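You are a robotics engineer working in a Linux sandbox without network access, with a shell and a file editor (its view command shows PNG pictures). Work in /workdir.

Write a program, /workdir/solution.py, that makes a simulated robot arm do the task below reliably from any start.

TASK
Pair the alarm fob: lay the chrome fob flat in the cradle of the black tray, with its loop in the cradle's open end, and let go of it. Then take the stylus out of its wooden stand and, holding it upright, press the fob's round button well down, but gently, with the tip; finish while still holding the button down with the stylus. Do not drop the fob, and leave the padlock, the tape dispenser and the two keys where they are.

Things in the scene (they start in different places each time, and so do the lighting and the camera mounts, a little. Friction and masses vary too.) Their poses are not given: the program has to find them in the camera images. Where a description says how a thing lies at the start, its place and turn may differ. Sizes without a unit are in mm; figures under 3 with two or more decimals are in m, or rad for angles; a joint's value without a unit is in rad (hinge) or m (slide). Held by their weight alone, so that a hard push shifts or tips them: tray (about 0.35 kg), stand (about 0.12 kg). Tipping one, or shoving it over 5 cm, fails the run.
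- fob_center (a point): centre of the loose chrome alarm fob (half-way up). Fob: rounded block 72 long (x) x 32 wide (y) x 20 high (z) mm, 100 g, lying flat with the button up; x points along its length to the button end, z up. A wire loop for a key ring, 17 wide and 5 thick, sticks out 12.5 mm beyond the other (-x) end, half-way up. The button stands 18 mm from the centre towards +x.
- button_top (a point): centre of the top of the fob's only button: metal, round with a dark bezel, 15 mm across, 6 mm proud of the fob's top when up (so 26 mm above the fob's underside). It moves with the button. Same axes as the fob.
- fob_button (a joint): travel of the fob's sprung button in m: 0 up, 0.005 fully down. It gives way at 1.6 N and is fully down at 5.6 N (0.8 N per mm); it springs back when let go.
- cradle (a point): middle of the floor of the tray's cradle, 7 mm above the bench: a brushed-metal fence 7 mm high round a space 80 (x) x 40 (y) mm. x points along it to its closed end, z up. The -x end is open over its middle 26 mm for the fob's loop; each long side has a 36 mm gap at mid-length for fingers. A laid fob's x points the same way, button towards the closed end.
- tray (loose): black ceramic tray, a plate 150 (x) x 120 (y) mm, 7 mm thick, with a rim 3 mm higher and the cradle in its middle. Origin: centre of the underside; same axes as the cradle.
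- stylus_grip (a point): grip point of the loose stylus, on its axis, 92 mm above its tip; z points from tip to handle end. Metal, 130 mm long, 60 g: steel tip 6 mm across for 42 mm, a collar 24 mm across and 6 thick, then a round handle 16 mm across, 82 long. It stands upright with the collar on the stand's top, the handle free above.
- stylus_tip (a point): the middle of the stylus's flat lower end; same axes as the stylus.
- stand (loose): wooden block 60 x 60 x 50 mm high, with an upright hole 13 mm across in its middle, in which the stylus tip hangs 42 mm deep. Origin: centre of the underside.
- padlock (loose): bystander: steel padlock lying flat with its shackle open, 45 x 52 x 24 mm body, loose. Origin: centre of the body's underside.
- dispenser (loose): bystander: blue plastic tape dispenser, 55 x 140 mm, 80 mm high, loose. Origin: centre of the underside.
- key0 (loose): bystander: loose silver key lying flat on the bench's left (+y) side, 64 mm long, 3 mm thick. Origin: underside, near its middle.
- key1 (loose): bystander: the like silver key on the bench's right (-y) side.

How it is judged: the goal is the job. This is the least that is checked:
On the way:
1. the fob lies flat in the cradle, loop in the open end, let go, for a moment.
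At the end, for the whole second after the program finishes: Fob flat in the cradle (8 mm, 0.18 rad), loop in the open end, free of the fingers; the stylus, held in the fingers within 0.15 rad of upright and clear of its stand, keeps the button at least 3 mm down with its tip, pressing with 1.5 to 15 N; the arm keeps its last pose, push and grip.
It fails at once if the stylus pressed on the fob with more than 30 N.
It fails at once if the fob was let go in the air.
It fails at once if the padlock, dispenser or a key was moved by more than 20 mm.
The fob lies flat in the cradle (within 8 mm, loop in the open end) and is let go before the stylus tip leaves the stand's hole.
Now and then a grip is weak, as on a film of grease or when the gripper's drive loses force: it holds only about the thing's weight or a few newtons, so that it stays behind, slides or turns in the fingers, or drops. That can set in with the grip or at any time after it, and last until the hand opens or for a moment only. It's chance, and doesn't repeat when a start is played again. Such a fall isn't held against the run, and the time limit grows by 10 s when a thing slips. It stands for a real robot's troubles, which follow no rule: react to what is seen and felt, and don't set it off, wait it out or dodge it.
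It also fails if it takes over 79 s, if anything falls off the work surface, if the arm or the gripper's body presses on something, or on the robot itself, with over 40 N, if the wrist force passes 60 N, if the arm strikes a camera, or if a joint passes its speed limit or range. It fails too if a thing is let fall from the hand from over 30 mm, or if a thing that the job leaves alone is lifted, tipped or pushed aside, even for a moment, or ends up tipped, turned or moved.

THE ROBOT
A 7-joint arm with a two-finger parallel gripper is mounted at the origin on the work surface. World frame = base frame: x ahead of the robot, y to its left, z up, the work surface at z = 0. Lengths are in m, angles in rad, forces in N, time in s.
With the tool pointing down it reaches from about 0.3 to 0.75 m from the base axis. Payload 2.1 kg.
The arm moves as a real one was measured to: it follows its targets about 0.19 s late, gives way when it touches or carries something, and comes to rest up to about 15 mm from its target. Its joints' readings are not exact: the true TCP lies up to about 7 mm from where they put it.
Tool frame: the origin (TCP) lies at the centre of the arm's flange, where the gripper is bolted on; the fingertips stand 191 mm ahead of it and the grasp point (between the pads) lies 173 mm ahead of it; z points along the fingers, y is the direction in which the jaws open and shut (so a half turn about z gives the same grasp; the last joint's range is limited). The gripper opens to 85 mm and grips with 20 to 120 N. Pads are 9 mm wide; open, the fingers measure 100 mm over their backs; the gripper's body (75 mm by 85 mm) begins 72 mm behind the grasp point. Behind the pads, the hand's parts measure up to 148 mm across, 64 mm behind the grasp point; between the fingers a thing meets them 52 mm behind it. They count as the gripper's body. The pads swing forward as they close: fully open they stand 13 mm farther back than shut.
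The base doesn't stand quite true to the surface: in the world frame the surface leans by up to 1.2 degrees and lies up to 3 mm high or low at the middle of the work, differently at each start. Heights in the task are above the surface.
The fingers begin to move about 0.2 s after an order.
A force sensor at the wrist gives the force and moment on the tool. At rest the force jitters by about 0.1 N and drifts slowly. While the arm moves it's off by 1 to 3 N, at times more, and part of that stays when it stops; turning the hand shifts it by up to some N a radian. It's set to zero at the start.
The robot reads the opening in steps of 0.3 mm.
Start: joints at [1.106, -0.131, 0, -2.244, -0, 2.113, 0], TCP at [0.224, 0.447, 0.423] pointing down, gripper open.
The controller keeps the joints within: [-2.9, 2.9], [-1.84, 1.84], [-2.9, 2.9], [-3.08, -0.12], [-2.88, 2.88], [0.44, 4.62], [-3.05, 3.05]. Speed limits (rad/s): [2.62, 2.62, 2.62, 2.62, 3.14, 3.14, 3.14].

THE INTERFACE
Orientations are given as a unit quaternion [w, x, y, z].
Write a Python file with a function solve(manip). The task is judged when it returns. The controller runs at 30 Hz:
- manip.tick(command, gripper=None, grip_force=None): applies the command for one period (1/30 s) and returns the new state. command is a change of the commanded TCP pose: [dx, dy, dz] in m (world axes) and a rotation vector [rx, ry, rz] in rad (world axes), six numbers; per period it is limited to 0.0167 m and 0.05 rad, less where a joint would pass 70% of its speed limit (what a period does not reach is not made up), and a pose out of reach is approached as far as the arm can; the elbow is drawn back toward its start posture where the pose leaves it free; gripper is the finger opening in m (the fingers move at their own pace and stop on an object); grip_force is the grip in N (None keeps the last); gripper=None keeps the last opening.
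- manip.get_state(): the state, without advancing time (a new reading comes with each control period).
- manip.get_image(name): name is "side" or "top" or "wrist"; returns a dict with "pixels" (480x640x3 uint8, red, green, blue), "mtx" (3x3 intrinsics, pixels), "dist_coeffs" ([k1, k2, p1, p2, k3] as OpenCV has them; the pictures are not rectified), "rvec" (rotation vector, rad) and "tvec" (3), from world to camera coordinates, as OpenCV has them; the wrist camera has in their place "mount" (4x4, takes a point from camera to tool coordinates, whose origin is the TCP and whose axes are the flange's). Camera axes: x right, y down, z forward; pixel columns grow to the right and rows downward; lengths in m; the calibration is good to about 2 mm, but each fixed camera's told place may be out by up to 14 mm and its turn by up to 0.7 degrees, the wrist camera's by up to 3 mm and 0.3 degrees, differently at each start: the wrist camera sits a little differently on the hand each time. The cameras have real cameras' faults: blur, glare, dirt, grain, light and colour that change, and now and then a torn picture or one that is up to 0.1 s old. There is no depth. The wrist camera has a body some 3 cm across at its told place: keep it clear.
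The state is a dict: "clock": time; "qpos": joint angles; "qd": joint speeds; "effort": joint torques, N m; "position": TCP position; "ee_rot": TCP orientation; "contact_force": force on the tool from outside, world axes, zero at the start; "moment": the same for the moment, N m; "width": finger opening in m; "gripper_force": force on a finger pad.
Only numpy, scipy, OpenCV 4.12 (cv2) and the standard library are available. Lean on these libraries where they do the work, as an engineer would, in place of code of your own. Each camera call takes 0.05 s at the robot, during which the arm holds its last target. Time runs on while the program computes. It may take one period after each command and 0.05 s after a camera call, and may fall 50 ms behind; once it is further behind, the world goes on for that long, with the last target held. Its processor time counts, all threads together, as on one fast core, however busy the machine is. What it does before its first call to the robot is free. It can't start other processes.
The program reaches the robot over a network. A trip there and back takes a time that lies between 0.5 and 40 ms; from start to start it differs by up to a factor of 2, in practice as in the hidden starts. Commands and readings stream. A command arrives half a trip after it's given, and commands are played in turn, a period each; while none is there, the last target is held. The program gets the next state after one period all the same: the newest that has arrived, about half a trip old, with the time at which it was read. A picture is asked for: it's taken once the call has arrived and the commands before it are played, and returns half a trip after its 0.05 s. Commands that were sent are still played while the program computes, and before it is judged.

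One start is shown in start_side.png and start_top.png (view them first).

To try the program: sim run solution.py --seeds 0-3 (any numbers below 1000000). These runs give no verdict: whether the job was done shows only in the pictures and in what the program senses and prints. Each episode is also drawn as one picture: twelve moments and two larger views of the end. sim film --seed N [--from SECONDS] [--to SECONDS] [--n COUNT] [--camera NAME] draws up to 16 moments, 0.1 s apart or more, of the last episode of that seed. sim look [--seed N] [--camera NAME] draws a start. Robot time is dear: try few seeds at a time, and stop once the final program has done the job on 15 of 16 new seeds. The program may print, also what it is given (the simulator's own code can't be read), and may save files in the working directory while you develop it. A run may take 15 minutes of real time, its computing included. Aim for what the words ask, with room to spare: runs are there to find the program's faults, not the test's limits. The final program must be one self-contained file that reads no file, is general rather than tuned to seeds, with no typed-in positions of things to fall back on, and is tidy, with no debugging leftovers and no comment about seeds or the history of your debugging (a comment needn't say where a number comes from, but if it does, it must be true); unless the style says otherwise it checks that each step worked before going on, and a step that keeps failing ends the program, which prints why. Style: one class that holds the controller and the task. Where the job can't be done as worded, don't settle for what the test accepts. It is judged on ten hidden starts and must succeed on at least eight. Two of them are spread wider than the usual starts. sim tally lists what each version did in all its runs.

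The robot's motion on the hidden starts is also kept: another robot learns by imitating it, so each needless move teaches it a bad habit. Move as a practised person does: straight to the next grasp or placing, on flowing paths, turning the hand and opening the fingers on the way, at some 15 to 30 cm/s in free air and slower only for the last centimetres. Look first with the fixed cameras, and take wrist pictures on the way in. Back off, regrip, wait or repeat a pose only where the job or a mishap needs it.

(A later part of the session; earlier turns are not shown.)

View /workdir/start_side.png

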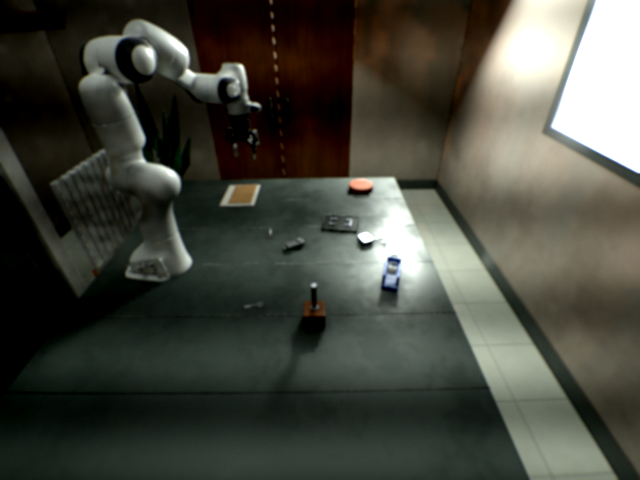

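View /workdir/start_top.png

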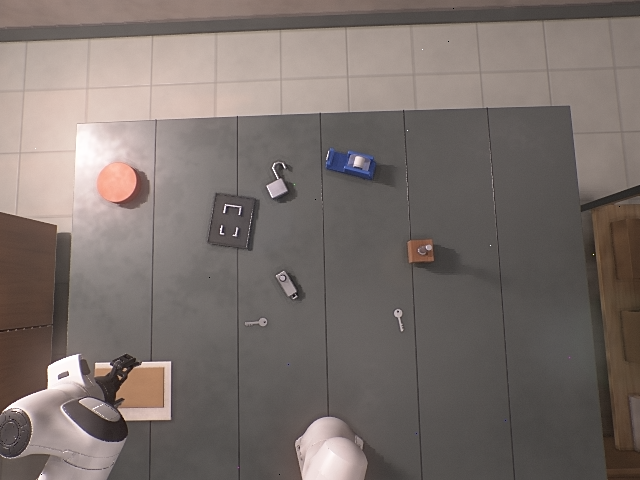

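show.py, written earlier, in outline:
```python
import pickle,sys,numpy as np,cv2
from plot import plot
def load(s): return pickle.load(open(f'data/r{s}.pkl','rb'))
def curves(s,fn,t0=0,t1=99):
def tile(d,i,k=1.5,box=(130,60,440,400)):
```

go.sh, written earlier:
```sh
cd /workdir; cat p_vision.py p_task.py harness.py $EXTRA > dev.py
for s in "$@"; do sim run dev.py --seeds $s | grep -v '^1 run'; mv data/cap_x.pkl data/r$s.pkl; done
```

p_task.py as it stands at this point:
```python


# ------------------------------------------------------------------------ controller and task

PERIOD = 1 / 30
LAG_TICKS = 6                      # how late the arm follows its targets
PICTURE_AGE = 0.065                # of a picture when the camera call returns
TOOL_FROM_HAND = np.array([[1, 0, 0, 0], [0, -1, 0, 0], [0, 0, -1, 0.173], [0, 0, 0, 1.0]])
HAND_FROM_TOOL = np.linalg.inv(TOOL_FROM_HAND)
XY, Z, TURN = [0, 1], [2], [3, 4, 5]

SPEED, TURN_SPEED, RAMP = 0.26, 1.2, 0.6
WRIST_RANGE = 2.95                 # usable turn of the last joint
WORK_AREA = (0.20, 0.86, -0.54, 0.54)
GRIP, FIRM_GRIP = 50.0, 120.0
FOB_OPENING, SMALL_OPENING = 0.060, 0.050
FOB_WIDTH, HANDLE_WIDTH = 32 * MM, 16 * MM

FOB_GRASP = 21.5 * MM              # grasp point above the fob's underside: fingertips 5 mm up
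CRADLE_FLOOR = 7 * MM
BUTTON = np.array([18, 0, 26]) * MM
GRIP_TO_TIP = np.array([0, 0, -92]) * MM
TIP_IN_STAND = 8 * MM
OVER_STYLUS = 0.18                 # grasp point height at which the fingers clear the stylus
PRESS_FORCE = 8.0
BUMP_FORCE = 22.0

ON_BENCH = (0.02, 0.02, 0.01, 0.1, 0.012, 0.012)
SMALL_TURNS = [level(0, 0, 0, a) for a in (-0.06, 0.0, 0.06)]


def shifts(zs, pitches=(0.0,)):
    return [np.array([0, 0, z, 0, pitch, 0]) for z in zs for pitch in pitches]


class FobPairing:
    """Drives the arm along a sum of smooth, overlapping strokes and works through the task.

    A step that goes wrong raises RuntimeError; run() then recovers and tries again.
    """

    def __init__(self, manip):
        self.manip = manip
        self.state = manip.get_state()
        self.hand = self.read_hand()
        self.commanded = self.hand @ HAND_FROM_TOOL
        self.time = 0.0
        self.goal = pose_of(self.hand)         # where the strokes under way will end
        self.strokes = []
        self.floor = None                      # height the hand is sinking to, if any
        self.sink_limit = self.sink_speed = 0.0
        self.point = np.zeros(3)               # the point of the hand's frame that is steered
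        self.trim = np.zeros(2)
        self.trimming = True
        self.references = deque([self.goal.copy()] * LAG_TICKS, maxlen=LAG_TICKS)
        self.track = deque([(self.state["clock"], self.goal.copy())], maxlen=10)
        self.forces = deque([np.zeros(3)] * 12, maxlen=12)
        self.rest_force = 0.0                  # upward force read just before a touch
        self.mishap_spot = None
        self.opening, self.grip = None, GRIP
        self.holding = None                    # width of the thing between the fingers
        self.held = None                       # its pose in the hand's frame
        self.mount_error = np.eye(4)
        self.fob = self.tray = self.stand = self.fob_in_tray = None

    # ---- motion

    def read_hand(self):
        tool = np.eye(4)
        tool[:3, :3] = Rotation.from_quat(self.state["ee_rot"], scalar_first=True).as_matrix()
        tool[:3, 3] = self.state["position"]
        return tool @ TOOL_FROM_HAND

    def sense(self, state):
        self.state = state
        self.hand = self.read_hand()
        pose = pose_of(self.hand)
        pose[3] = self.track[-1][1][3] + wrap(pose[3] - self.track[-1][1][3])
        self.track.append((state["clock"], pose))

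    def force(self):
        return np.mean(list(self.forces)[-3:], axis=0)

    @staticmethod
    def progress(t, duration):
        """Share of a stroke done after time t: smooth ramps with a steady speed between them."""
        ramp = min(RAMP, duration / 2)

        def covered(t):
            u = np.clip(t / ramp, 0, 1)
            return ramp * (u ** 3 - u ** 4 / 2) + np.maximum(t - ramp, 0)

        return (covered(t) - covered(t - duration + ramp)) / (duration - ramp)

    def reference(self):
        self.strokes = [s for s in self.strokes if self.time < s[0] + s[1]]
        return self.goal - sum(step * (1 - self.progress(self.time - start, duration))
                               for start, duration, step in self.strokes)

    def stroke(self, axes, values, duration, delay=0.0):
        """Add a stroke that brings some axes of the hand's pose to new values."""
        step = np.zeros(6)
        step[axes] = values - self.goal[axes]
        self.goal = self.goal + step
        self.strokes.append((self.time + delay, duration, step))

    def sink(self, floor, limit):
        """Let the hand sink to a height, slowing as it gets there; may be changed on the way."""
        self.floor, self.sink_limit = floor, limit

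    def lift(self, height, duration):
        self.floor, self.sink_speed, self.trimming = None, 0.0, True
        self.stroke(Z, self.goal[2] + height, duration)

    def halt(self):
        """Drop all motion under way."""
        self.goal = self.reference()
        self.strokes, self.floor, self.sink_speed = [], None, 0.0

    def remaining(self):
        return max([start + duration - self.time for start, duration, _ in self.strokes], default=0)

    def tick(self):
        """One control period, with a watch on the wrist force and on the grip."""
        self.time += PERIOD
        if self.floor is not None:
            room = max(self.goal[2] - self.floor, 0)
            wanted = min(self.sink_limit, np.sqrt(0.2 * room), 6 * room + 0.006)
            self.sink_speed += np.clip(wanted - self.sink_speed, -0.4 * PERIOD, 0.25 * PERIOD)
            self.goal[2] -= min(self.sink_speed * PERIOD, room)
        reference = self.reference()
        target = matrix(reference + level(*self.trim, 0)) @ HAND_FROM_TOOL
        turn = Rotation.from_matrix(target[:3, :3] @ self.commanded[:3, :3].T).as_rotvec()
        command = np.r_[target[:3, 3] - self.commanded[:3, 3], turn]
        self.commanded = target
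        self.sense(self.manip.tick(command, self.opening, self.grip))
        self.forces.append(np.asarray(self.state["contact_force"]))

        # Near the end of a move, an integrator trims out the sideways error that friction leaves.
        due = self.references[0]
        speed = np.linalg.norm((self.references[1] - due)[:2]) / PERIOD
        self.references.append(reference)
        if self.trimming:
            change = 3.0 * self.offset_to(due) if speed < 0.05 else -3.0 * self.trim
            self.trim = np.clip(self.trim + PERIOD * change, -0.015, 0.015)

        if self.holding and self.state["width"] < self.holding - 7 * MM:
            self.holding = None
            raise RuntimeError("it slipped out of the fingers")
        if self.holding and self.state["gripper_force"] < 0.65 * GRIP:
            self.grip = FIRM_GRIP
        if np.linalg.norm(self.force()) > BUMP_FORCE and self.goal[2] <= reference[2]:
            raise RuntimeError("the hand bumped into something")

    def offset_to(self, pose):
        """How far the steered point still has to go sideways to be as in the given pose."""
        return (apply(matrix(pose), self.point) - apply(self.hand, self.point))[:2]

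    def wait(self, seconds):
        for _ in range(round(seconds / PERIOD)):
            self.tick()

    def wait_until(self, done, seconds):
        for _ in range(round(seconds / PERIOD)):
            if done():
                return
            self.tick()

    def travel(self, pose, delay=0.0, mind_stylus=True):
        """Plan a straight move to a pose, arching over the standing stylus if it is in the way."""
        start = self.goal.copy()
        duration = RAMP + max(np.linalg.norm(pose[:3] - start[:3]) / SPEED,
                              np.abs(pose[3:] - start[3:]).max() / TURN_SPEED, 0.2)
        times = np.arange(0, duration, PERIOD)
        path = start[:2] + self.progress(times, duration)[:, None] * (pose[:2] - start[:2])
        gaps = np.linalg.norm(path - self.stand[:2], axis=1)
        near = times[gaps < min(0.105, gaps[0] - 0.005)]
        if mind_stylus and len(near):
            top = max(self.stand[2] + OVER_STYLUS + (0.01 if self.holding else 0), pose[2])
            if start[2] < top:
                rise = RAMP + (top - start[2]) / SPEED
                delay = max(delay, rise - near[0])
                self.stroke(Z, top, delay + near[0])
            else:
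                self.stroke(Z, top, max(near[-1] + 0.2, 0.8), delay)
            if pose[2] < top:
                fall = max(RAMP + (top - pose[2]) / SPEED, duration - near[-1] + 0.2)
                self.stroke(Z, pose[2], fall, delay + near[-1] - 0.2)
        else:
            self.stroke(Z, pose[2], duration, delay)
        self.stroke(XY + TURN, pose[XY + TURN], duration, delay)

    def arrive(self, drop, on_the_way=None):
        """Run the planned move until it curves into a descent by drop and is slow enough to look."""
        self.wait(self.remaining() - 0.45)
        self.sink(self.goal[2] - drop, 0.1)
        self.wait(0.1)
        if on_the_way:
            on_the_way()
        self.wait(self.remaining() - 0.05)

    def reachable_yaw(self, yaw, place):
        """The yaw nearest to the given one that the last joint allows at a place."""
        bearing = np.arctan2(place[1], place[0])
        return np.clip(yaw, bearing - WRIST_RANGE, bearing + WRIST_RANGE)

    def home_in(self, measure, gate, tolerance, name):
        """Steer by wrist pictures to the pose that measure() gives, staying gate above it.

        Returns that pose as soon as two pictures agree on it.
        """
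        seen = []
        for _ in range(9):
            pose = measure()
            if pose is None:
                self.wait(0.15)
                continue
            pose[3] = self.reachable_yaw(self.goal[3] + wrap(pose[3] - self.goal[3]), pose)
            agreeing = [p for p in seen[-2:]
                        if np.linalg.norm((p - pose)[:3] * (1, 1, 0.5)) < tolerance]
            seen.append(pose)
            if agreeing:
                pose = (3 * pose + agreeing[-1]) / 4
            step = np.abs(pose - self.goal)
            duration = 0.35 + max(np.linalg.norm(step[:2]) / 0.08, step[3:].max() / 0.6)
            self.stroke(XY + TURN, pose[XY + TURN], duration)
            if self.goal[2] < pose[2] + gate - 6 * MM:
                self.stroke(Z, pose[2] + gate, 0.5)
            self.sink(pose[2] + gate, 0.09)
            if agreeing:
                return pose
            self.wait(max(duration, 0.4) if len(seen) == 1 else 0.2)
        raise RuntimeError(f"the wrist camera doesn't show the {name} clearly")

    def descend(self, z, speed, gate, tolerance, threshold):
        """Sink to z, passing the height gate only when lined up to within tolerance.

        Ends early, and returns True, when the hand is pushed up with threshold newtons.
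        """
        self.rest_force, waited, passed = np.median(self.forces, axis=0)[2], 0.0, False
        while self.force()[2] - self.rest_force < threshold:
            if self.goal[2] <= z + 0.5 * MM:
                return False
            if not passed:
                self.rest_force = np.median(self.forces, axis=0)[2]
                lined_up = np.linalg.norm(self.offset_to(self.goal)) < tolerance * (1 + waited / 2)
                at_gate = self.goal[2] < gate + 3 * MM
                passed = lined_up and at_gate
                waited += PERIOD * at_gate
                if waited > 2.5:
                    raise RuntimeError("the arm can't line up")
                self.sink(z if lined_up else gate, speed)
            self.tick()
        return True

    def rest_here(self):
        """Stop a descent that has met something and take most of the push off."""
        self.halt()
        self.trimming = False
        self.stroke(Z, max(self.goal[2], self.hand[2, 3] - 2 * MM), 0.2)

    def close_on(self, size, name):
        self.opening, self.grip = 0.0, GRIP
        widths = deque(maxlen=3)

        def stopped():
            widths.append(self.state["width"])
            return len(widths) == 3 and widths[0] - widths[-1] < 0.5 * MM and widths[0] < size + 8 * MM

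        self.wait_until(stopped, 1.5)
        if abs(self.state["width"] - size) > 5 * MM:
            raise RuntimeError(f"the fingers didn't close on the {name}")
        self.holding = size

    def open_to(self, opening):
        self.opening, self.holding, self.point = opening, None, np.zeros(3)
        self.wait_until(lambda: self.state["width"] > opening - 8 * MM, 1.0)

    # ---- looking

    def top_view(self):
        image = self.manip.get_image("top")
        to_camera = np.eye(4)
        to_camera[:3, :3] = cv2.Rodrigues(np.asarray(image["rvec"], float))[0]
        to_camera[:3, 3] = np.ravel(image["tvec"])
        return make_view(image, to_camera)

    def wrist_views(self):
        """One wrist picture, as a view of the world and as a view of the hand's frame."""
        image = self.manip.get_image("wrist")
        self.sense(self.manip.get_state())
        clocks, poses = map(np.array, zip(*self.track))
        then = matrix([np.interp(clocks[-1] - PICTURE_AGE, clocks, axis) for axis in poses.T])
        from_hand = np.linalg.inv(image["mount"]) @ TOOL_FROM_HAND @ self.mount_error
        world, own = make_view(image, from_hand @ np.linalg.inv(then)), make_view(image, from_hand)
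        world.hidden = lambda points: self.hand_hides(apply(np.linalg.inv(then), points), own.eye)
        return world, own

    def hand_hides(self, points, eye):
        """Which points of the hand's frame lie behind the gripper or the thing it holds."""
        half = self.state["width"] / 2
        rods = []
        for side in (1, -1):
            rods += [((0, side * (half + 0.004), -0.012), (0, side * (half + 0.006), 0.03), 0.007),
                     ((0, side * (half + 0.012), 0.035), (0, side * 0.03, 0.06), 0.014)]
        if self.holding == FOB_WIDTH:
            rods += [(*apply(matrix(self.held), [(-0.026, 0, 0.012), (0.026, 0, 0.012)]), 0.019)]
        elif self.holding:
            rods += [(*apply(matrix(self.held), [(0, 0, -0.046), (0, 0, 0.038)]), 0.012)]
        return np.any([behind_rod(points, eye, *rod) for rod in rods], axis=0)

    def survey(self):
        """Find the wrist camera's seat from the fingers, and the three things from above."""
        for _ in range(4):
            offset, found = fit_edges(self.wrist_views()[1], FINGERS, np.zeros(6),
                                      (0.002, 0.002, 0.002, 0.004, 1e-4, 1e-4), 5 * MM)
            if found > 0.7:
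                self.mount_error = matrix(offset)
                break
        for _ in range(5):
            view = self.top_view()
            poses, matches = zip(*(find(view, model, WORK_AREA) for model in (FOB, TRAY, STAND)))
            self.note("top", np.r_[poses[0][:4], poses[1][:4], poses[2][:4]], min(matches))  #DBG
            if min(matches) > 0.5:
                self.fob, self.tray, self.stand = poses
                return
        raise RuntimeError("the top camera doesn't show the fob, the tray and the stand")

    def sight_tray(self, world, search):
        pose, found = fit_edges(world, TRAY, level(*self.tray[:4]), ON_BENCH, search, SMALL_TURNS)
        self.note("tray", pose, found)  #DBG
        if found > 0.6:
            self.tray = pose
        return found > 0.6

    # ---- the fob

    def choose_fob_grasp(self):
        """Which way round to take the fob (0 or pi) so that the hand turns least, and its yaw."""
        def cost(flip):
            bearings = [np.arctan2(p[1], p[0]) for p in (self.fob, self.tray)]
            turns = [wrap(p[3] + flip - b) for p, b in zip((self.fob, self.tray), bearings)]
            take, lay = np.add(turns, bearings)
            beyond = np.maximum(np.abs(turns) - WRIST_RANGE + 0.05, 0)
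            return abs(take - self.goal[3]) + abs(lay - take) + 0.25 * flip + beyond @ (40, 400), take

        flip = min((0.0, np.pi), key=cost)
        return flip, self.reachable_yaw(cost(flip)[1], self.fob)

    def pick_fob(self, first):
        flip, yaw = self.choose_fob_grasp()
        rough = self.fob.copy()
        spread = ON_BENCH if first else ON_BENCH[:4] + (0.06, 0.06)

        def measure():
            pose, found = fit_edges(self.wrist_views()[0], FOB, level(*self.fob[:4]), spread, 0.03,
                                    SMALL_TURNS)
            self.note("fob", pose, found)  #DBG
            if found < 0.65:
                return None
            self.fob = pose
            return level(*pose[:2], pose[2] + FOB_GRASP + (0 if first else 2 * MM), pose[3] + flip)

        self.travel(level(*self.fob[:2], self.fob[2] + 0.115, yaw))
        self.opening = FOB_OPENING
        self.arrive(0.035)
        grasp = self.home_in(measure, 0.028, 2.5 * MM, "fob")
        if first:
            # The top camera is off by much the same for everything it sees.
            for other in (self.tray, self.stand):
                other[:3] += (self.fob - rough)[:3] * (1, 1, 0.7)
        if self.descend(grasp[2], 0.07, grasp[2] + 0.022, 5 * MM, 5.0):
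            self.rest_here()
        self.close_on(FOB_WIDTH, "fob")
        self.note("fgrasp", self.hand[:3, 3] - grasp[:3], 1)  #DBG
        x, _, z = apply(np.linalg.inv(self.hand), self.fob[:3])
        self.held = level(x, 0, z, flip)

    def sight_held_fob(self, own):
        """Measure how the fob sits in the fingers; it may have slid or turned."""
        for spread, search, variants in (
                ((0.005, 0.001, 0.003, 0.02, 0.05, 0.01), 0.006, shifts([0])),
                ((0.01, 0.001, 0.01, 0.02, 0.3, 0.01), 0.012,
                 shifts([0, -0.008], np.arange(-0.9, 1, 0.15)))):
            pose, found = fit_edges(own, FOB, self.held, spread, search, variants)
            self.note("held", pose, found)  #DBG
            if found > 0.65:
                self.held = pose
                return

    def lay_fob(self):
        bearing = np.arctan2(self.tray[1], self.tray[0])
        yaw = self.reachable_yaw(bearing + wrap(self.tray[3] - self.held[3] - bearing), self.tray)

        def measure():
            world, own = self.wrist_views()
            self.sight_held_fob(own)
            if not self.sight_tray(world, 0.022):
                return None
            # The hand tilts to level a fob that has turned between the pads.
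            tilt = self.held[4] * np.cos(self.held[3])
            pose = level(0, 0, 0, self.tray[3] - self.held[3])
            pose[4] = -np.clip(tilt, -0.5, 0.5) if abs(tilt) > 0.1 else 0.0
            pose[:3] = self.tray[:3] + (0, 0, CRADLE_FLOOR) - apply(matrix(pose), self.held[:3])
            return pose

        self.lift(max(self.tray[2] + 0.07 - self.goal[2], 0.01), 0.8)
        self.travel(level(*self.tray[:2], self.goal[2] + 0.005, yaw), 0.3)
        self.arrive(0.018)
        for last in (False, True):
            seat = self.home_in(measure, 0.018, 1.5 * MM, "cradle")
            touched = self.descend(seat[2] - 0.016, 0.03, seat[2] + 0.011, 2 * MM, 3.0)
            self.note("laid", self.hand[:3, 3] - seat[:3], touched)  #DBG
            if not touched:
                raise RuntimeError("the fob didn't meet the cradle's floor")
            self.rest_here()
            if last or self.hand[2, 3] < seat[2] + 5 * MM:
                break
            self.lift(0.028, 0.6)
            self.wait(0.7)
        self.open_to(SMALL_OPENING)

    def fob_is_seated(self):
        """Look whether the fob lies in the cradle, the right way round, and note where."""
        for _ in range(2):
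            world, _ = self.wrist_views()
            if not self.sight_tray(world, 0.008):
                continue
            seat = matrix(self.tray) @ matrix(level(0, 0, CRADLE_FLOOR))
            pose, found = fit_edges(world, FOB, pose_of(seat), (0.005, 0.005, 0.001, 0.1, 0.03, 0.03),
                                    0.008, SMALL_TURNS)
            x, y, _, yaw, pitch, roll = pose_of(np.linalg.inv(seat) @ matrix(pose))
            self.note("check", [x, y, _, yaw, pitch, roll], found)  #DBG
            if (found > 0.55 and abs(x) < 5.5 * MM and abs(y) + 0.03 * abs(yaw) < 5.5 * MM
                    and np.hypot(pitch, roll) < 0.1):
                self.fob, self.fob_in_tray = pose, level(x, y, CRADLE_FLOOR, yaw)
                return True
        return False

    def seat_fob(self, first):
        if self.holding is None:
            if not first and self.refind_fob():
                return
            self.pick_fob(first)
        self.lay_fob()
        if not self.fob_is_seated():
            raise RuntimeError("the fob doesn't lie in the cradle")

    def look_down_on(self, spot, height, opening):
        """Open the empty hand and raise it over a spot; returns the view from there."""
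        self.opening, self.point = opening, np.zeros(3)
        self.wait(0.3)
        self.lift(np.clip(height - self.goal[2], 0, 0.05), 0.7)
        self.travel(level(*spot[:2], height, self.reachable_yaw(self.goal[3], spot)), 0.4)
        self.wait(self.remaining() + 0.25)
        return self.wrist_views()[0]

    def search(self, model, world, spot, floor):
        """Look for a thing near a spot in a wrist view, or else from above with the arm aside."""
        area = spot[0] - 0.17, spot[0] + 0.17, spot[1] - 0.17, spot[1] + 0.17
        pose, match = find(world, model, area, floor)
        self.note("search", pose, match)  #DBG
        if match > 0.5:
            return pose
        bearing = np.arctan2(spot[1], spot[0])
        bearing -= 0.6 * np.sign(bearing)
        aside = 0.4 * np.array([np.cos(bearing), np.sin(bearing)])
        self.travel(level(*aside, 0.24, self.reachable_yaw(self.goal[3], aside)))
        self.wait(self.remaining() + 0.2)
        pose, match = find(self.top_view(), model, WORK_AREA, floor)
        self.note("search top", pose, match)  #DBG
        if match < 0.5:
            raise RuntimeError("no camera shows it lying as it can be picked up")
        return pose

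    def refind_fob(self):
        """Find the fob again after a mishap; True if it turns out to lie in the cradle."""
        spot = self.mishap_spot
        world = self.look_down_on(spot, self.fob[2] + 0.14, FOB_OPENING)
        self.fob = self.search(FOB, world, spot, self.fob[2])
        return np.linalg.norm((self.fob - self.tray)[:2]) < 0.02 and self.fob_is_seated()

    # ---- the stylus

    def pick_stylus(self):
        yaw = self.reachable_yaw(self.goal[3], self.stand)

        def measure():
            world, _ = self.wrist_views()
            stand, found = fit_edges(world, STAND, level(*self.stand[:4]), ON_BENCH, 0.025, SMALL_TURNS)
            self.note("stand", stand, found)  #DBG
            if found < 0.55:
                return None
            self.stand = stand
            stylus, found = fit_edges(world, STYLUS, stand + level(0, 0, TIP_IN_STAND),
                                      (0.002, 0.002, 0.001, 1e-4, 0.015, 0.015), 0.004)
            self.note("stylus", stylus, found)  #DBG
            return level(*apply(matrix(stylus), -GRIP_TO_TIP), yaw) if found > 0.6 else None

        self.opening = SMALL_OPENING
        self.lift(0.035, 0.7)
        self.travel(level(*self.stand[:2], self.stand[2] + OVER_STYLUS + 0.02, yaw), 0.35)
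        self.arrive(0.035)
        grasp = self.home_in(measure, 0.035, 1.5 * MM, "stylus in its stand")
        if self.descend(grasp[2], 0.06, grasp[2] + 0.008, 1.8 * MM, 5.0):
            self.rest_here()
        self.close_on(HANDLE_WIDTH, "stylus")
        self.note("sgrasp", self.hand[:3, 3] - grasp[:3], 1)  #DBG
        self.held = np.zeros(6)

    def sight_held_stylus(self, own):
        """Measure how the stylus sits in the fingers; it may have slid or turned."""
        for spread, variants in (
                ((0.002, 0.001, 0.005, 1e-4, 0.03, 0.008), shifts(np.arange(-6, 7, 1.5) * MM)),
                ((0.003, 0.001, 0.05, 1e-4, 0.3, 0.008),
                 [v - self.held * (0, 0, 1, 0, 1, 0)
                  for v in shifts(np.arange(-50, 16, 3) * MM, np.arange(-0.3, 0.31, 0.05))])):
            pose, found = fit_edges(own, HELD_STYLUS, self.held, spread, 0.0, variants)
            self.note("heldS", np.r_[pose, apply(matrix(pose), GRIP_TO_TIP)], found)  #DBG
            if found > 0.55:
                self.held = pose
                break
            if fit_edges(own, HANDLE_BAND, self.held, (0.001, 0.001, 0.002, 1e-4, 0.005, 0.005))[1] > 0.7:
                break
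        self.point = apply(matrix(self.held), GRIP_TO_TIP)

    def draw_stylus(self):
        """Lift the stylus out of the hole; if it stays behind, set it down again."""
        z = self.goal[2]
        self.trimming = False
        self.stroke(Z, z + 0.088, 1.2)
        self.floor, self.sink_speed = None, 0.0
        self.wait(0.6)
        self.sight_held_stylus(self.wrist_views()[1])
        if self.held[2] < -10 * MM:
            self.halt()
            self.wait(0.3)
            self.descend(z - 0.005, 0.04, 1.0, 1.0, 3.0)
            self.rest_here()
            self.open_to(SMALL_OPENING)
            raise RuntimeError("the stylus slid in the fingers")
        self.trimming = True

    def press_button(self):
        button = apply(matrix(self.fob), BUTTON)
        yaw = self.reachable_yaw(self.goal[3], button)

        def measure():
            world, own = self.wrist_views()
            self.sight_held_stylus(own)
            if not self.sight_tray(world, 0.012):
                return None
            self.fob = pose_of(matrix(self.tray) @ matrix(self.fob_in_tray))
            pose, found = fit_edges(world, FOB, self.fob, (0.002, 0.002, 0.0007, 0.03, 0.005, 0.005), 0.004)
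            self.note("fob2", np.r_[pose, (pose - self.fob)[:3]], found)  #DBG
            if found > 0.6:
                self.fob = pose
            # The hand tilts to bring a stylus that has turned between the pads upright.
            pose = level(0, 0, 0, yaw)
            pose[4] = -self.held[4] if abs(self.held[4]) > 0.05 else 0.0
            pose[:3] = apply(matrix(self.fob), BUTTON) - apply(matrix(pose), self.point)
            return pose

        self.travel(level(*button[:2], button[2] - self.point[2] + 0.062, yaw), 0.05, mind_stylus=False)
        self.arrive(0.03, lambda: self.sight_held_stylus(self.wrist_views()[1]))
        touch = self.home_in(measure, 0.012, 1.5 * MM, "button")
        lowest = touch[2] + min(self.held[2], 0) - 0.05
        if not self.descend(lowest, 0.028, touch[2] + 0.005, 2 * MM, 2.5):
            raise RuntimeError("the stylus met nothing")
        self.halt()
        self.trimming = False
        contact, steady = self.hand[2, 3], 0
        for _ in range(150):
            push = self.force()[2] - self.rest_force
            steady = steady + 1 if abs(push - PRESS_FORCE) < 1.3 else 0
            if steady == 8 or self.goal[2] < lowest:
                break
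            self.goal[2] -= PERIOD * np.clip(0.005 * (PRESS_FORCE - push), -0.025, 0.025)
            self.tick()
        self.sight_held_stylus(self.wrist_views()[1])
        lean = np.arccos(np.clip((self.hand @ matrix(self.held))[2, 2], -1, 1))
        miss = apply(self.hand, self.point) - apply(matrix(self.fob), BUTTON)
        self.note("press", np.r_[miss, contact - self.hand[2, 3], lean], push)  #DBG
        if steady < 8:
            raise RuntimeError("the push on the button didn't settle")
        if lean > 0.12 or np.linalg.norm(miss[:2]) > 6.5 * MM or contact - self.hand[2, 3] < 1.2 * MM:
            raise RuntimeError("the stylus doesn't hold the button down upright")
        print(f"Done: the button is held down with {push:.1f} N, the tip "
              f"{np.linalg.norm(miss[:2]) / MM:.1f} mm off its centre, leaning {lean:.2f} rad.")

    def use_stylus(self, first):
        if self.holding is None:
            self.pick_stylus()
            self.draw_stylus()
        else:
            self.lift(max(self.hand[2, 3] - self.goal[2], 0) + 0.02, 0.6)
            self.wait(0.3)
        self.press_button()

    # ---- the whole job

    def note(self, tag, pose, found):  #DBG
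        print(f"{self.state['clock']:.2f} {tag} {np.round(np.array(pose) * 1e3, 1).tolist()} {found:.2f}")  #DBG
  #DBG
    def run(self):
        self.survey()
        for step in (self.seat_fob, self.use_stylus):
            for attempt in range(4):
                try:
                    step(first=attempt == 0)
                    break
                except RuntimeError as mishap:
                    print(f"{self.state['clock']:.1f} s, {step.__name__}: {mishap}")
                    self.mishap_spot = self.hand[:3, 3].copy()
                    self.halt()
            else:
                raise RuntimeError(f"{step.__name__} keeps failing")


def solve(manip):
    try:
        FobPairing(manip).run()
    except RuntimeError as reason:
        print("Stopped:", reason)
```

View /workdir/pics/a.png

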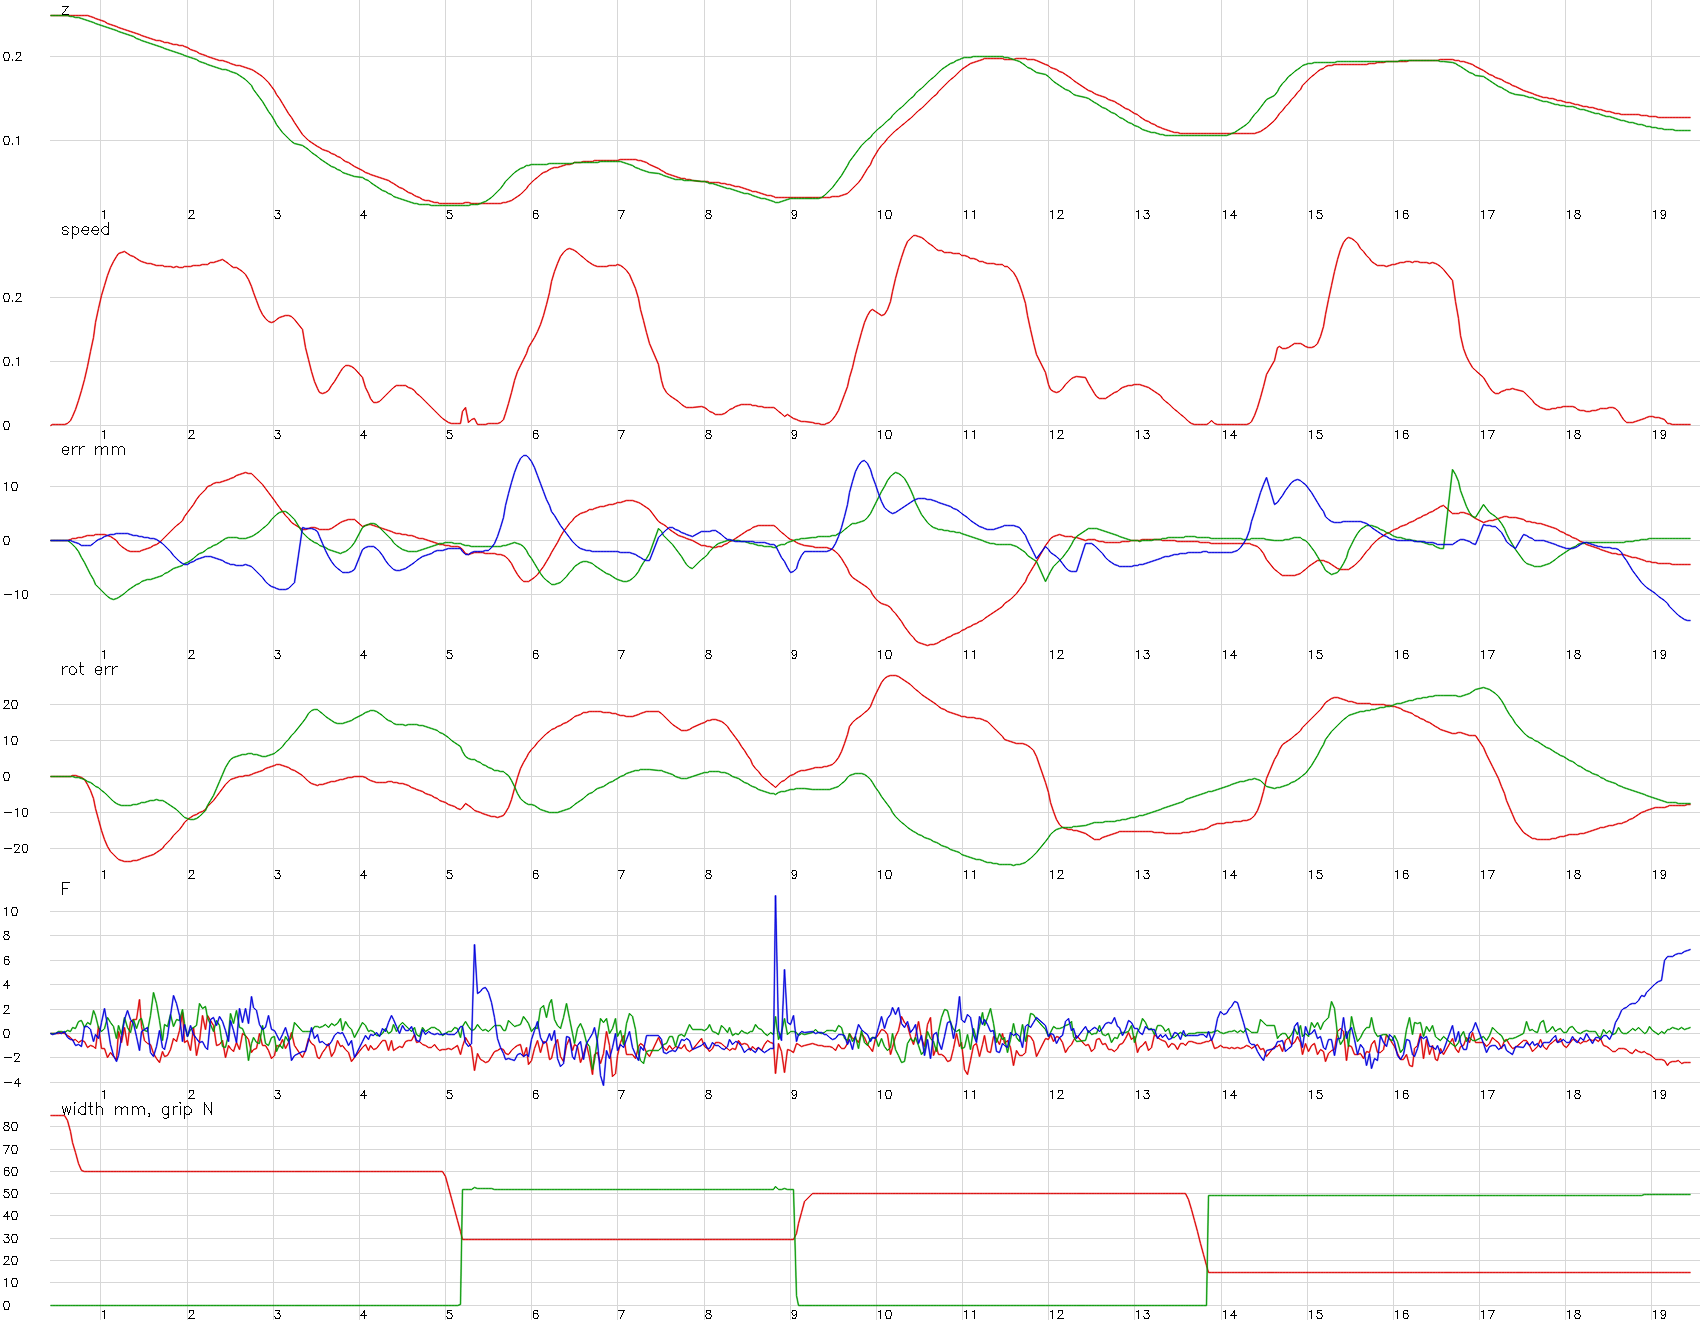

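```bash
cd /workdir; python3 - <<'E'
s=open('p_task.py').read()
s=s.replace("""            change = 3.0 * self.offset_to(due) if speed < 0.05 else -3.0 * self.trim
            self.trim = np.clip(self.trim + PERIOD * change, -0.015, 0.015)
""","""            error = self.offset_to(due) if speed < 0.05 else np.zeros(2)
            change = 2.8 * error if speed < 0.05 else -3.0 * self.trim
            self.trim = np.clip(self.trim + PERIOD * change + 0.25 * (error - self.error), -0.015, 0.015)
            self.error = error
""").replace("self.trim = np.zeros(2)","self.trim, self.error = np.zeros(2), np.zeros(2)")
s=s.replace("""        self.halt()
        self.trimming = False
        contact""","""        self.halt()
        contact""")
s=s.replace("""        if self.descend(grasp[2], 0.06, grasp[2] + 0.008, 1.8 * MM, 5.0):
            self.rest_here()
""","""        if self.descend(grasp[2] - 4 * MM, 0.06, grasp[2] + 0.008, 3 * MM, 5.0):
            self.rest_here()
        self.wait_until(lambda: np.linalg.norm(self.offset_to(self.goal)) < 1.6 * MM, 1.5)
""")
s=s.replace("self.descend(grasp[2], 0.07","self.descend(grasp[2] - 2 * MM, 0.07")
s=s.replace("""        self.opening, self.grip = 0.0, GRIP
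""","""        self.opening, self.grip, self.trimming = 0.0, GRIP, False
""")
s=s.replace("""        self.trimming = False
        self.stroke(Z, z + 0.088""","""        self.stroke(Z, z + 0.088""")
s=s.replace("""        if match > 0.5:
            return pose
""","""        if match > 0.35:
            pose, found = fit_edges(world, model, pose, ON_BENCH[:4] + (0.06, 0.06), 0.008, SMALL_TURNS)
            if found > 0.65:
                return pose
""")
open('p_task.py','w').write(s)
E
cat > summ.py <<'E'
import sys
from show import *
for s in sys.argv[1:]:
    L=load(s)['log']; g=lambda k:np.array([l[k] for l in L]); t=g('clock'); F=np.linalg.norm(g('contact_force'),axis=1); gf=g('gripper_force')
    seg=[];lv=np.digitize(gf,[1,35,70])
    for i in range(1,len(t)-3):
        if lv[i]!=lv[i-1] and lv[i]==lv[i+2]: seg.append('%.1f:%d'%(t[i],gf[i+2]))
    print(s,'maxF %.1f at %.1f'%(F.max(),t[F.argmax()]),'q7 %.2f'%np.abs(g('qpos')[:,6]).max(),' '.join(seg))
E
python3 summ.py 3 0; bash go.sh 4 5 6 7 8 10 12 13 14 16 > out.txt; grep -E 'ran|peaks|grasp|laid|check|press|Done|Stop| s, ' out.txt; python3 summ.py 4 5 6 7 8 10 12 13 14 16
```

```text
3 maxF 10.3 at 19.9 q7 0.90 4.7:51 8.3:9 8.6:0 13.8:49
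0 maxF 8.1 at 27.8 q7 2.96 4.7:52 5.6:10 5.7:0 10.2:53 16.0:0 21.9:48
seed 4: ran (21.85 s, 0.19 s of it while the program computed)
  peaks (forces smoothed over 0.04 s; joint_speed as a share of its limit): {'wrist_N': 9.06, 'joint_speed': 0.19}
    4.65 fgrasp [2.3, 0.4, 0.4] 1.00
    8.78 laid [0.6, -0.1, -3.2] 1.00
    9.18 check [-0.9, -0.2, -0.2, 1.1, 13.0, -14.8] 0.83
    14.35 sgrasp [0.6, -0.5, -2.0] 1.00
    20.54 press [1.8, -0.6, -7.6, 3.5, 18.0] 8.15
    Done: the button is held down with 8.1 N, the tip 1.9 mm off its centre, leaning 0.02 rad.
seed 5: ran (22.09 s, 0.21 s of it while the program computed)
  peaks (forces smoothed over 0.04 s; joint_speed as a share of its limit): {'wrist_N': 9.85, 'joint_speed': 0.47}
    4.96 fgrasp [2.5, 1.8, 1.0] 1.00
    8.85 laid [-0.2, 0.6, -2.0] 1.00
    9.25 check [-0.3, 1.6, -1.0, 9.2, 27.7, -1.1] 0.94
    14.72 sgrasp [1.0, 0.1, -1.9] 1.00
    20.78 press [3.4, 0.1, -3.0, 3.7, 26.4] 7.97
    Done: the button is held down with 8.0 N, the tip 3.4 mm off its centre, leaning 0.03 rad.
seed 6: ran (23.39 s, 0.2 s of it while the program computed)
  peaks (forces smoothed over 0.04 s; joint_speed as a share of its limit): {'wrist_N': 9.75, 'joint_speed': 0.45}
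    4.85 fgrasp [1.3, 1.9, 0.1] 1.00
    9.32 laid [0.5, 1.1, 0.2] 1.00
    9.71 check [1.1, 1.7, -0.3, 4.0, -6.1, -3.8] 0.87
    15.41 sgrasp [2.0, 0.8, -2.2] 1.00
    22.09 press [4.8, 1.1, -7.8, 3.6, 23.9] 7.92
    Done: the button is held down with 7.9 N, the tip 4.9 mm off its centre, leaning 0.02 rad.
seed 7: ran (21.26 s, 0.21 s of it while the program computed)
  peaks (forces smoothed over 0.04 s; joint_speed as a share of its limit): {'wrist_N': 9.01, 'joint_speed': 0.31}
    4.46 fgrasp [2.3, 1.7, 0.5] 1.00
    8.32 laid [-1.5, 1.5, -0.6] 1.00
    8.72 check [-0.1, -0.3, -0.9, -15.1, 7.4, -5.0] 0.89
    14.04 sgrasp [0.7, -0.2, -1.9] 1.00
    19.96 press [3.1, -0.5, -9.2, 3.5, 40.8] 9.00
    Done: the button is held down with 9.0 N, the tip 3.2 mm off its centre, leaning 0.04 rad.
seed 8: ran (20.91 s, 0.2 s of it while the program computed)
  peaks (forces smoothed over 0.04 s; joint_speed as a share of its limit): {'wrist_N': 9.45, 'joint_speed': 0.19}
    5.33 fgrasp [2.0, 1.7, 0.6] 1.00
    8.85 laid [0.6, 0.6, 0.2] 1.00
    9.24 check [0.8, 0.8, 0.4, 4.5, -8.6, -11.6] 0.88
    13.97 sgrasp [0.7, 0.4, -1.9] 1.00
    19.61 press [3.6, 0.0, -6.5, 3.7, 12.7] 8.17
    Done: the button is held down with 8.2 N, the tip 3.6 mm off its centre, leaning 0.01 rad.
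seed 10: ran (21.14 s, 0.21 s of it while the program computed)
  peaks (forces smoothed over 0.04 s; joint_speed as a share of its limit): {'wrist_N': 9.18, 'joint_speed': 0.49}
    5.20 fgrasp [2.2, 2.3, 0.6] 1.00
    9.36 laid [0.1, -0.1, -2.7] 1.00
    9.76 check [-0.9, -0.6, -0.6, -21.6, 5.3, -12.7] 0.83
    14.53 sgrasp [1.0, -1.2, -1.7] 1.00
    19.84 press [2.8, -0.7, -7.3, 3.5, 10.9] 8.52
    Done: the button is held down with 8.5 N, the tip 2.9 mm off its centre, leaning 0.01 rad.
seed 12: ran (20.26 s, 0.2 s of it while the program computed)
  peaks (forces smoothed over 0.04 s; joint_speed as a share of its limit): {'wrist_N': 8.84, 'joint_speed': 0.2}
    4.75 fgrasp [2.5, 2.1, 1.1] 1.00
    8.54 laid [-0.9, 0.6, -0.8] 1.00
    8.93 check [-0.8, 0.1, -1.1, -3.1, 11.9, -18.8] 0.87
    13.67 sgrasp [1.3, -0.6, -2.1] 1.00
    18.96 press [2.6, 0.1, -6.0, 3.7, 29.7] 9.28
    Done: the button is held down with 9.3 N, the tip 2.6 mm off its centre, leaning 0.03 rad.
seed 13: ran (24.99 s, 0.2 s of it while the program computed)
  peaks (forces smoothed over 0.04 s; joint_speed as a share of its limit): {'wrist_N': 9.51, 'joint_speed': 0.3}
    4.97 fgrasp [0.1, 1.5, 0.4] 1.00
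    8.64 laid [-0.7, 0.6, -1.7] 1.00
    9.04 check [0.1, 0.5, -0.5, 7.0, 4.4, -17.9] 0.94
    13.53 sgrasp [0.6, -0.1, -2.0] 1.00
    19.49 press [6.5, -1.1, -6.6, 3.6, 14.3] 8.01
    19.5 s, use_stylus: the stylus doesn't hold the button down upright
    23.68 press [4.0, -0.8, -7.3, 3.7, 20.9] 8.35
    Done: the button is held down with 8.3 N, the tip 4.0 mm off its centre, leaning 0.02 rad.
seed 14: ran (21.19 s, 0.21 s of it while the program computed)
  peaks (forces smoothed over 0.04 s; joint_speed as a share of its limit): {'wrist_N': 9.58, 'joint_speed': 0.3}
    5.29 fgrasp [2.8, 1.8, 0.7] 1.00
    9.19 laid [1.0, -0.5, -1.5] 1.00
    9.59 check [2.6, 0.0, -0.4, -5.3, 11.1, -6.1] 0.91
    14.46 sgrasp [0.6, 0.1, -2.6] 1.00
    19.89 press [4.0, 0.3, -6.8, 3.8, 34.4] 8.90
    Done: the button is held down with 8.9 N, the tip 4.0 mm off its centre, leaning 0.03 rad.
seed 16: ran (21.95 s, 0.21 s of it while the program computed)
  peaks (forces smoothed over 0.04 s; joint_speed as a share of its limit): {'wrist_N': 9.14, 'joint_speed': 0.35}
    5.09 fgrasp [2.5, 0.8, 0.6] 1.00
    9.82 laid [0.7, 0.9, -1.3] 1.00
    10.22 check [2.9, -1.0, -0.4, 11.6, 16.9, -5.5] 0.88
    15.22 sgrasp [1.2, -0.5, -2.7] 1.00
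    20.64 press [0.1, 0.0, -9.6, 3.6, 5.1] 8.74
    Done: the button is held down with 8.7 N, the tip 0.1 mm off its centre, leaning 0.01 rad.
4 maxF 13.9 at 4.6 q7 0.89 4.6:50 4.9:27 9.0:0 14.3:49
5 maxF 10.1 at 20.2 q7 1.47 4.9:51 9.1:0 14.7:49
6 maxF 10.4 at 21.6 q7 2.30 4.8:51 9.6:0 15.3:49
7 maxF 10.8 at 8.3 q7 0.64 4.4:51 8.6:0 14.0:49
8 maxF 10.2 at 8.8 q7 0.45 5.3:51 9.1:0 13.9:49
10 maxF 8.3 at 19.8 q7 1.62 5.1:51 9.6:0 14.5:49
12 maxF 9.1 at 18.9 q7 0.65 4.7:51 8.8:0 13.6:49
13 maxF 21.8 at 8.6 q7 0.99 4.9:51 8.9:0 13.5:49 14.1:4 14.2:117
14 maxF 8.5 at 9.2 q7 2.95 5.2:51 9.5:0 14.4:49
16 maxF 10.4 at 5.0 q7 2.96 5.0:51 10.1:0 15.2:49
```

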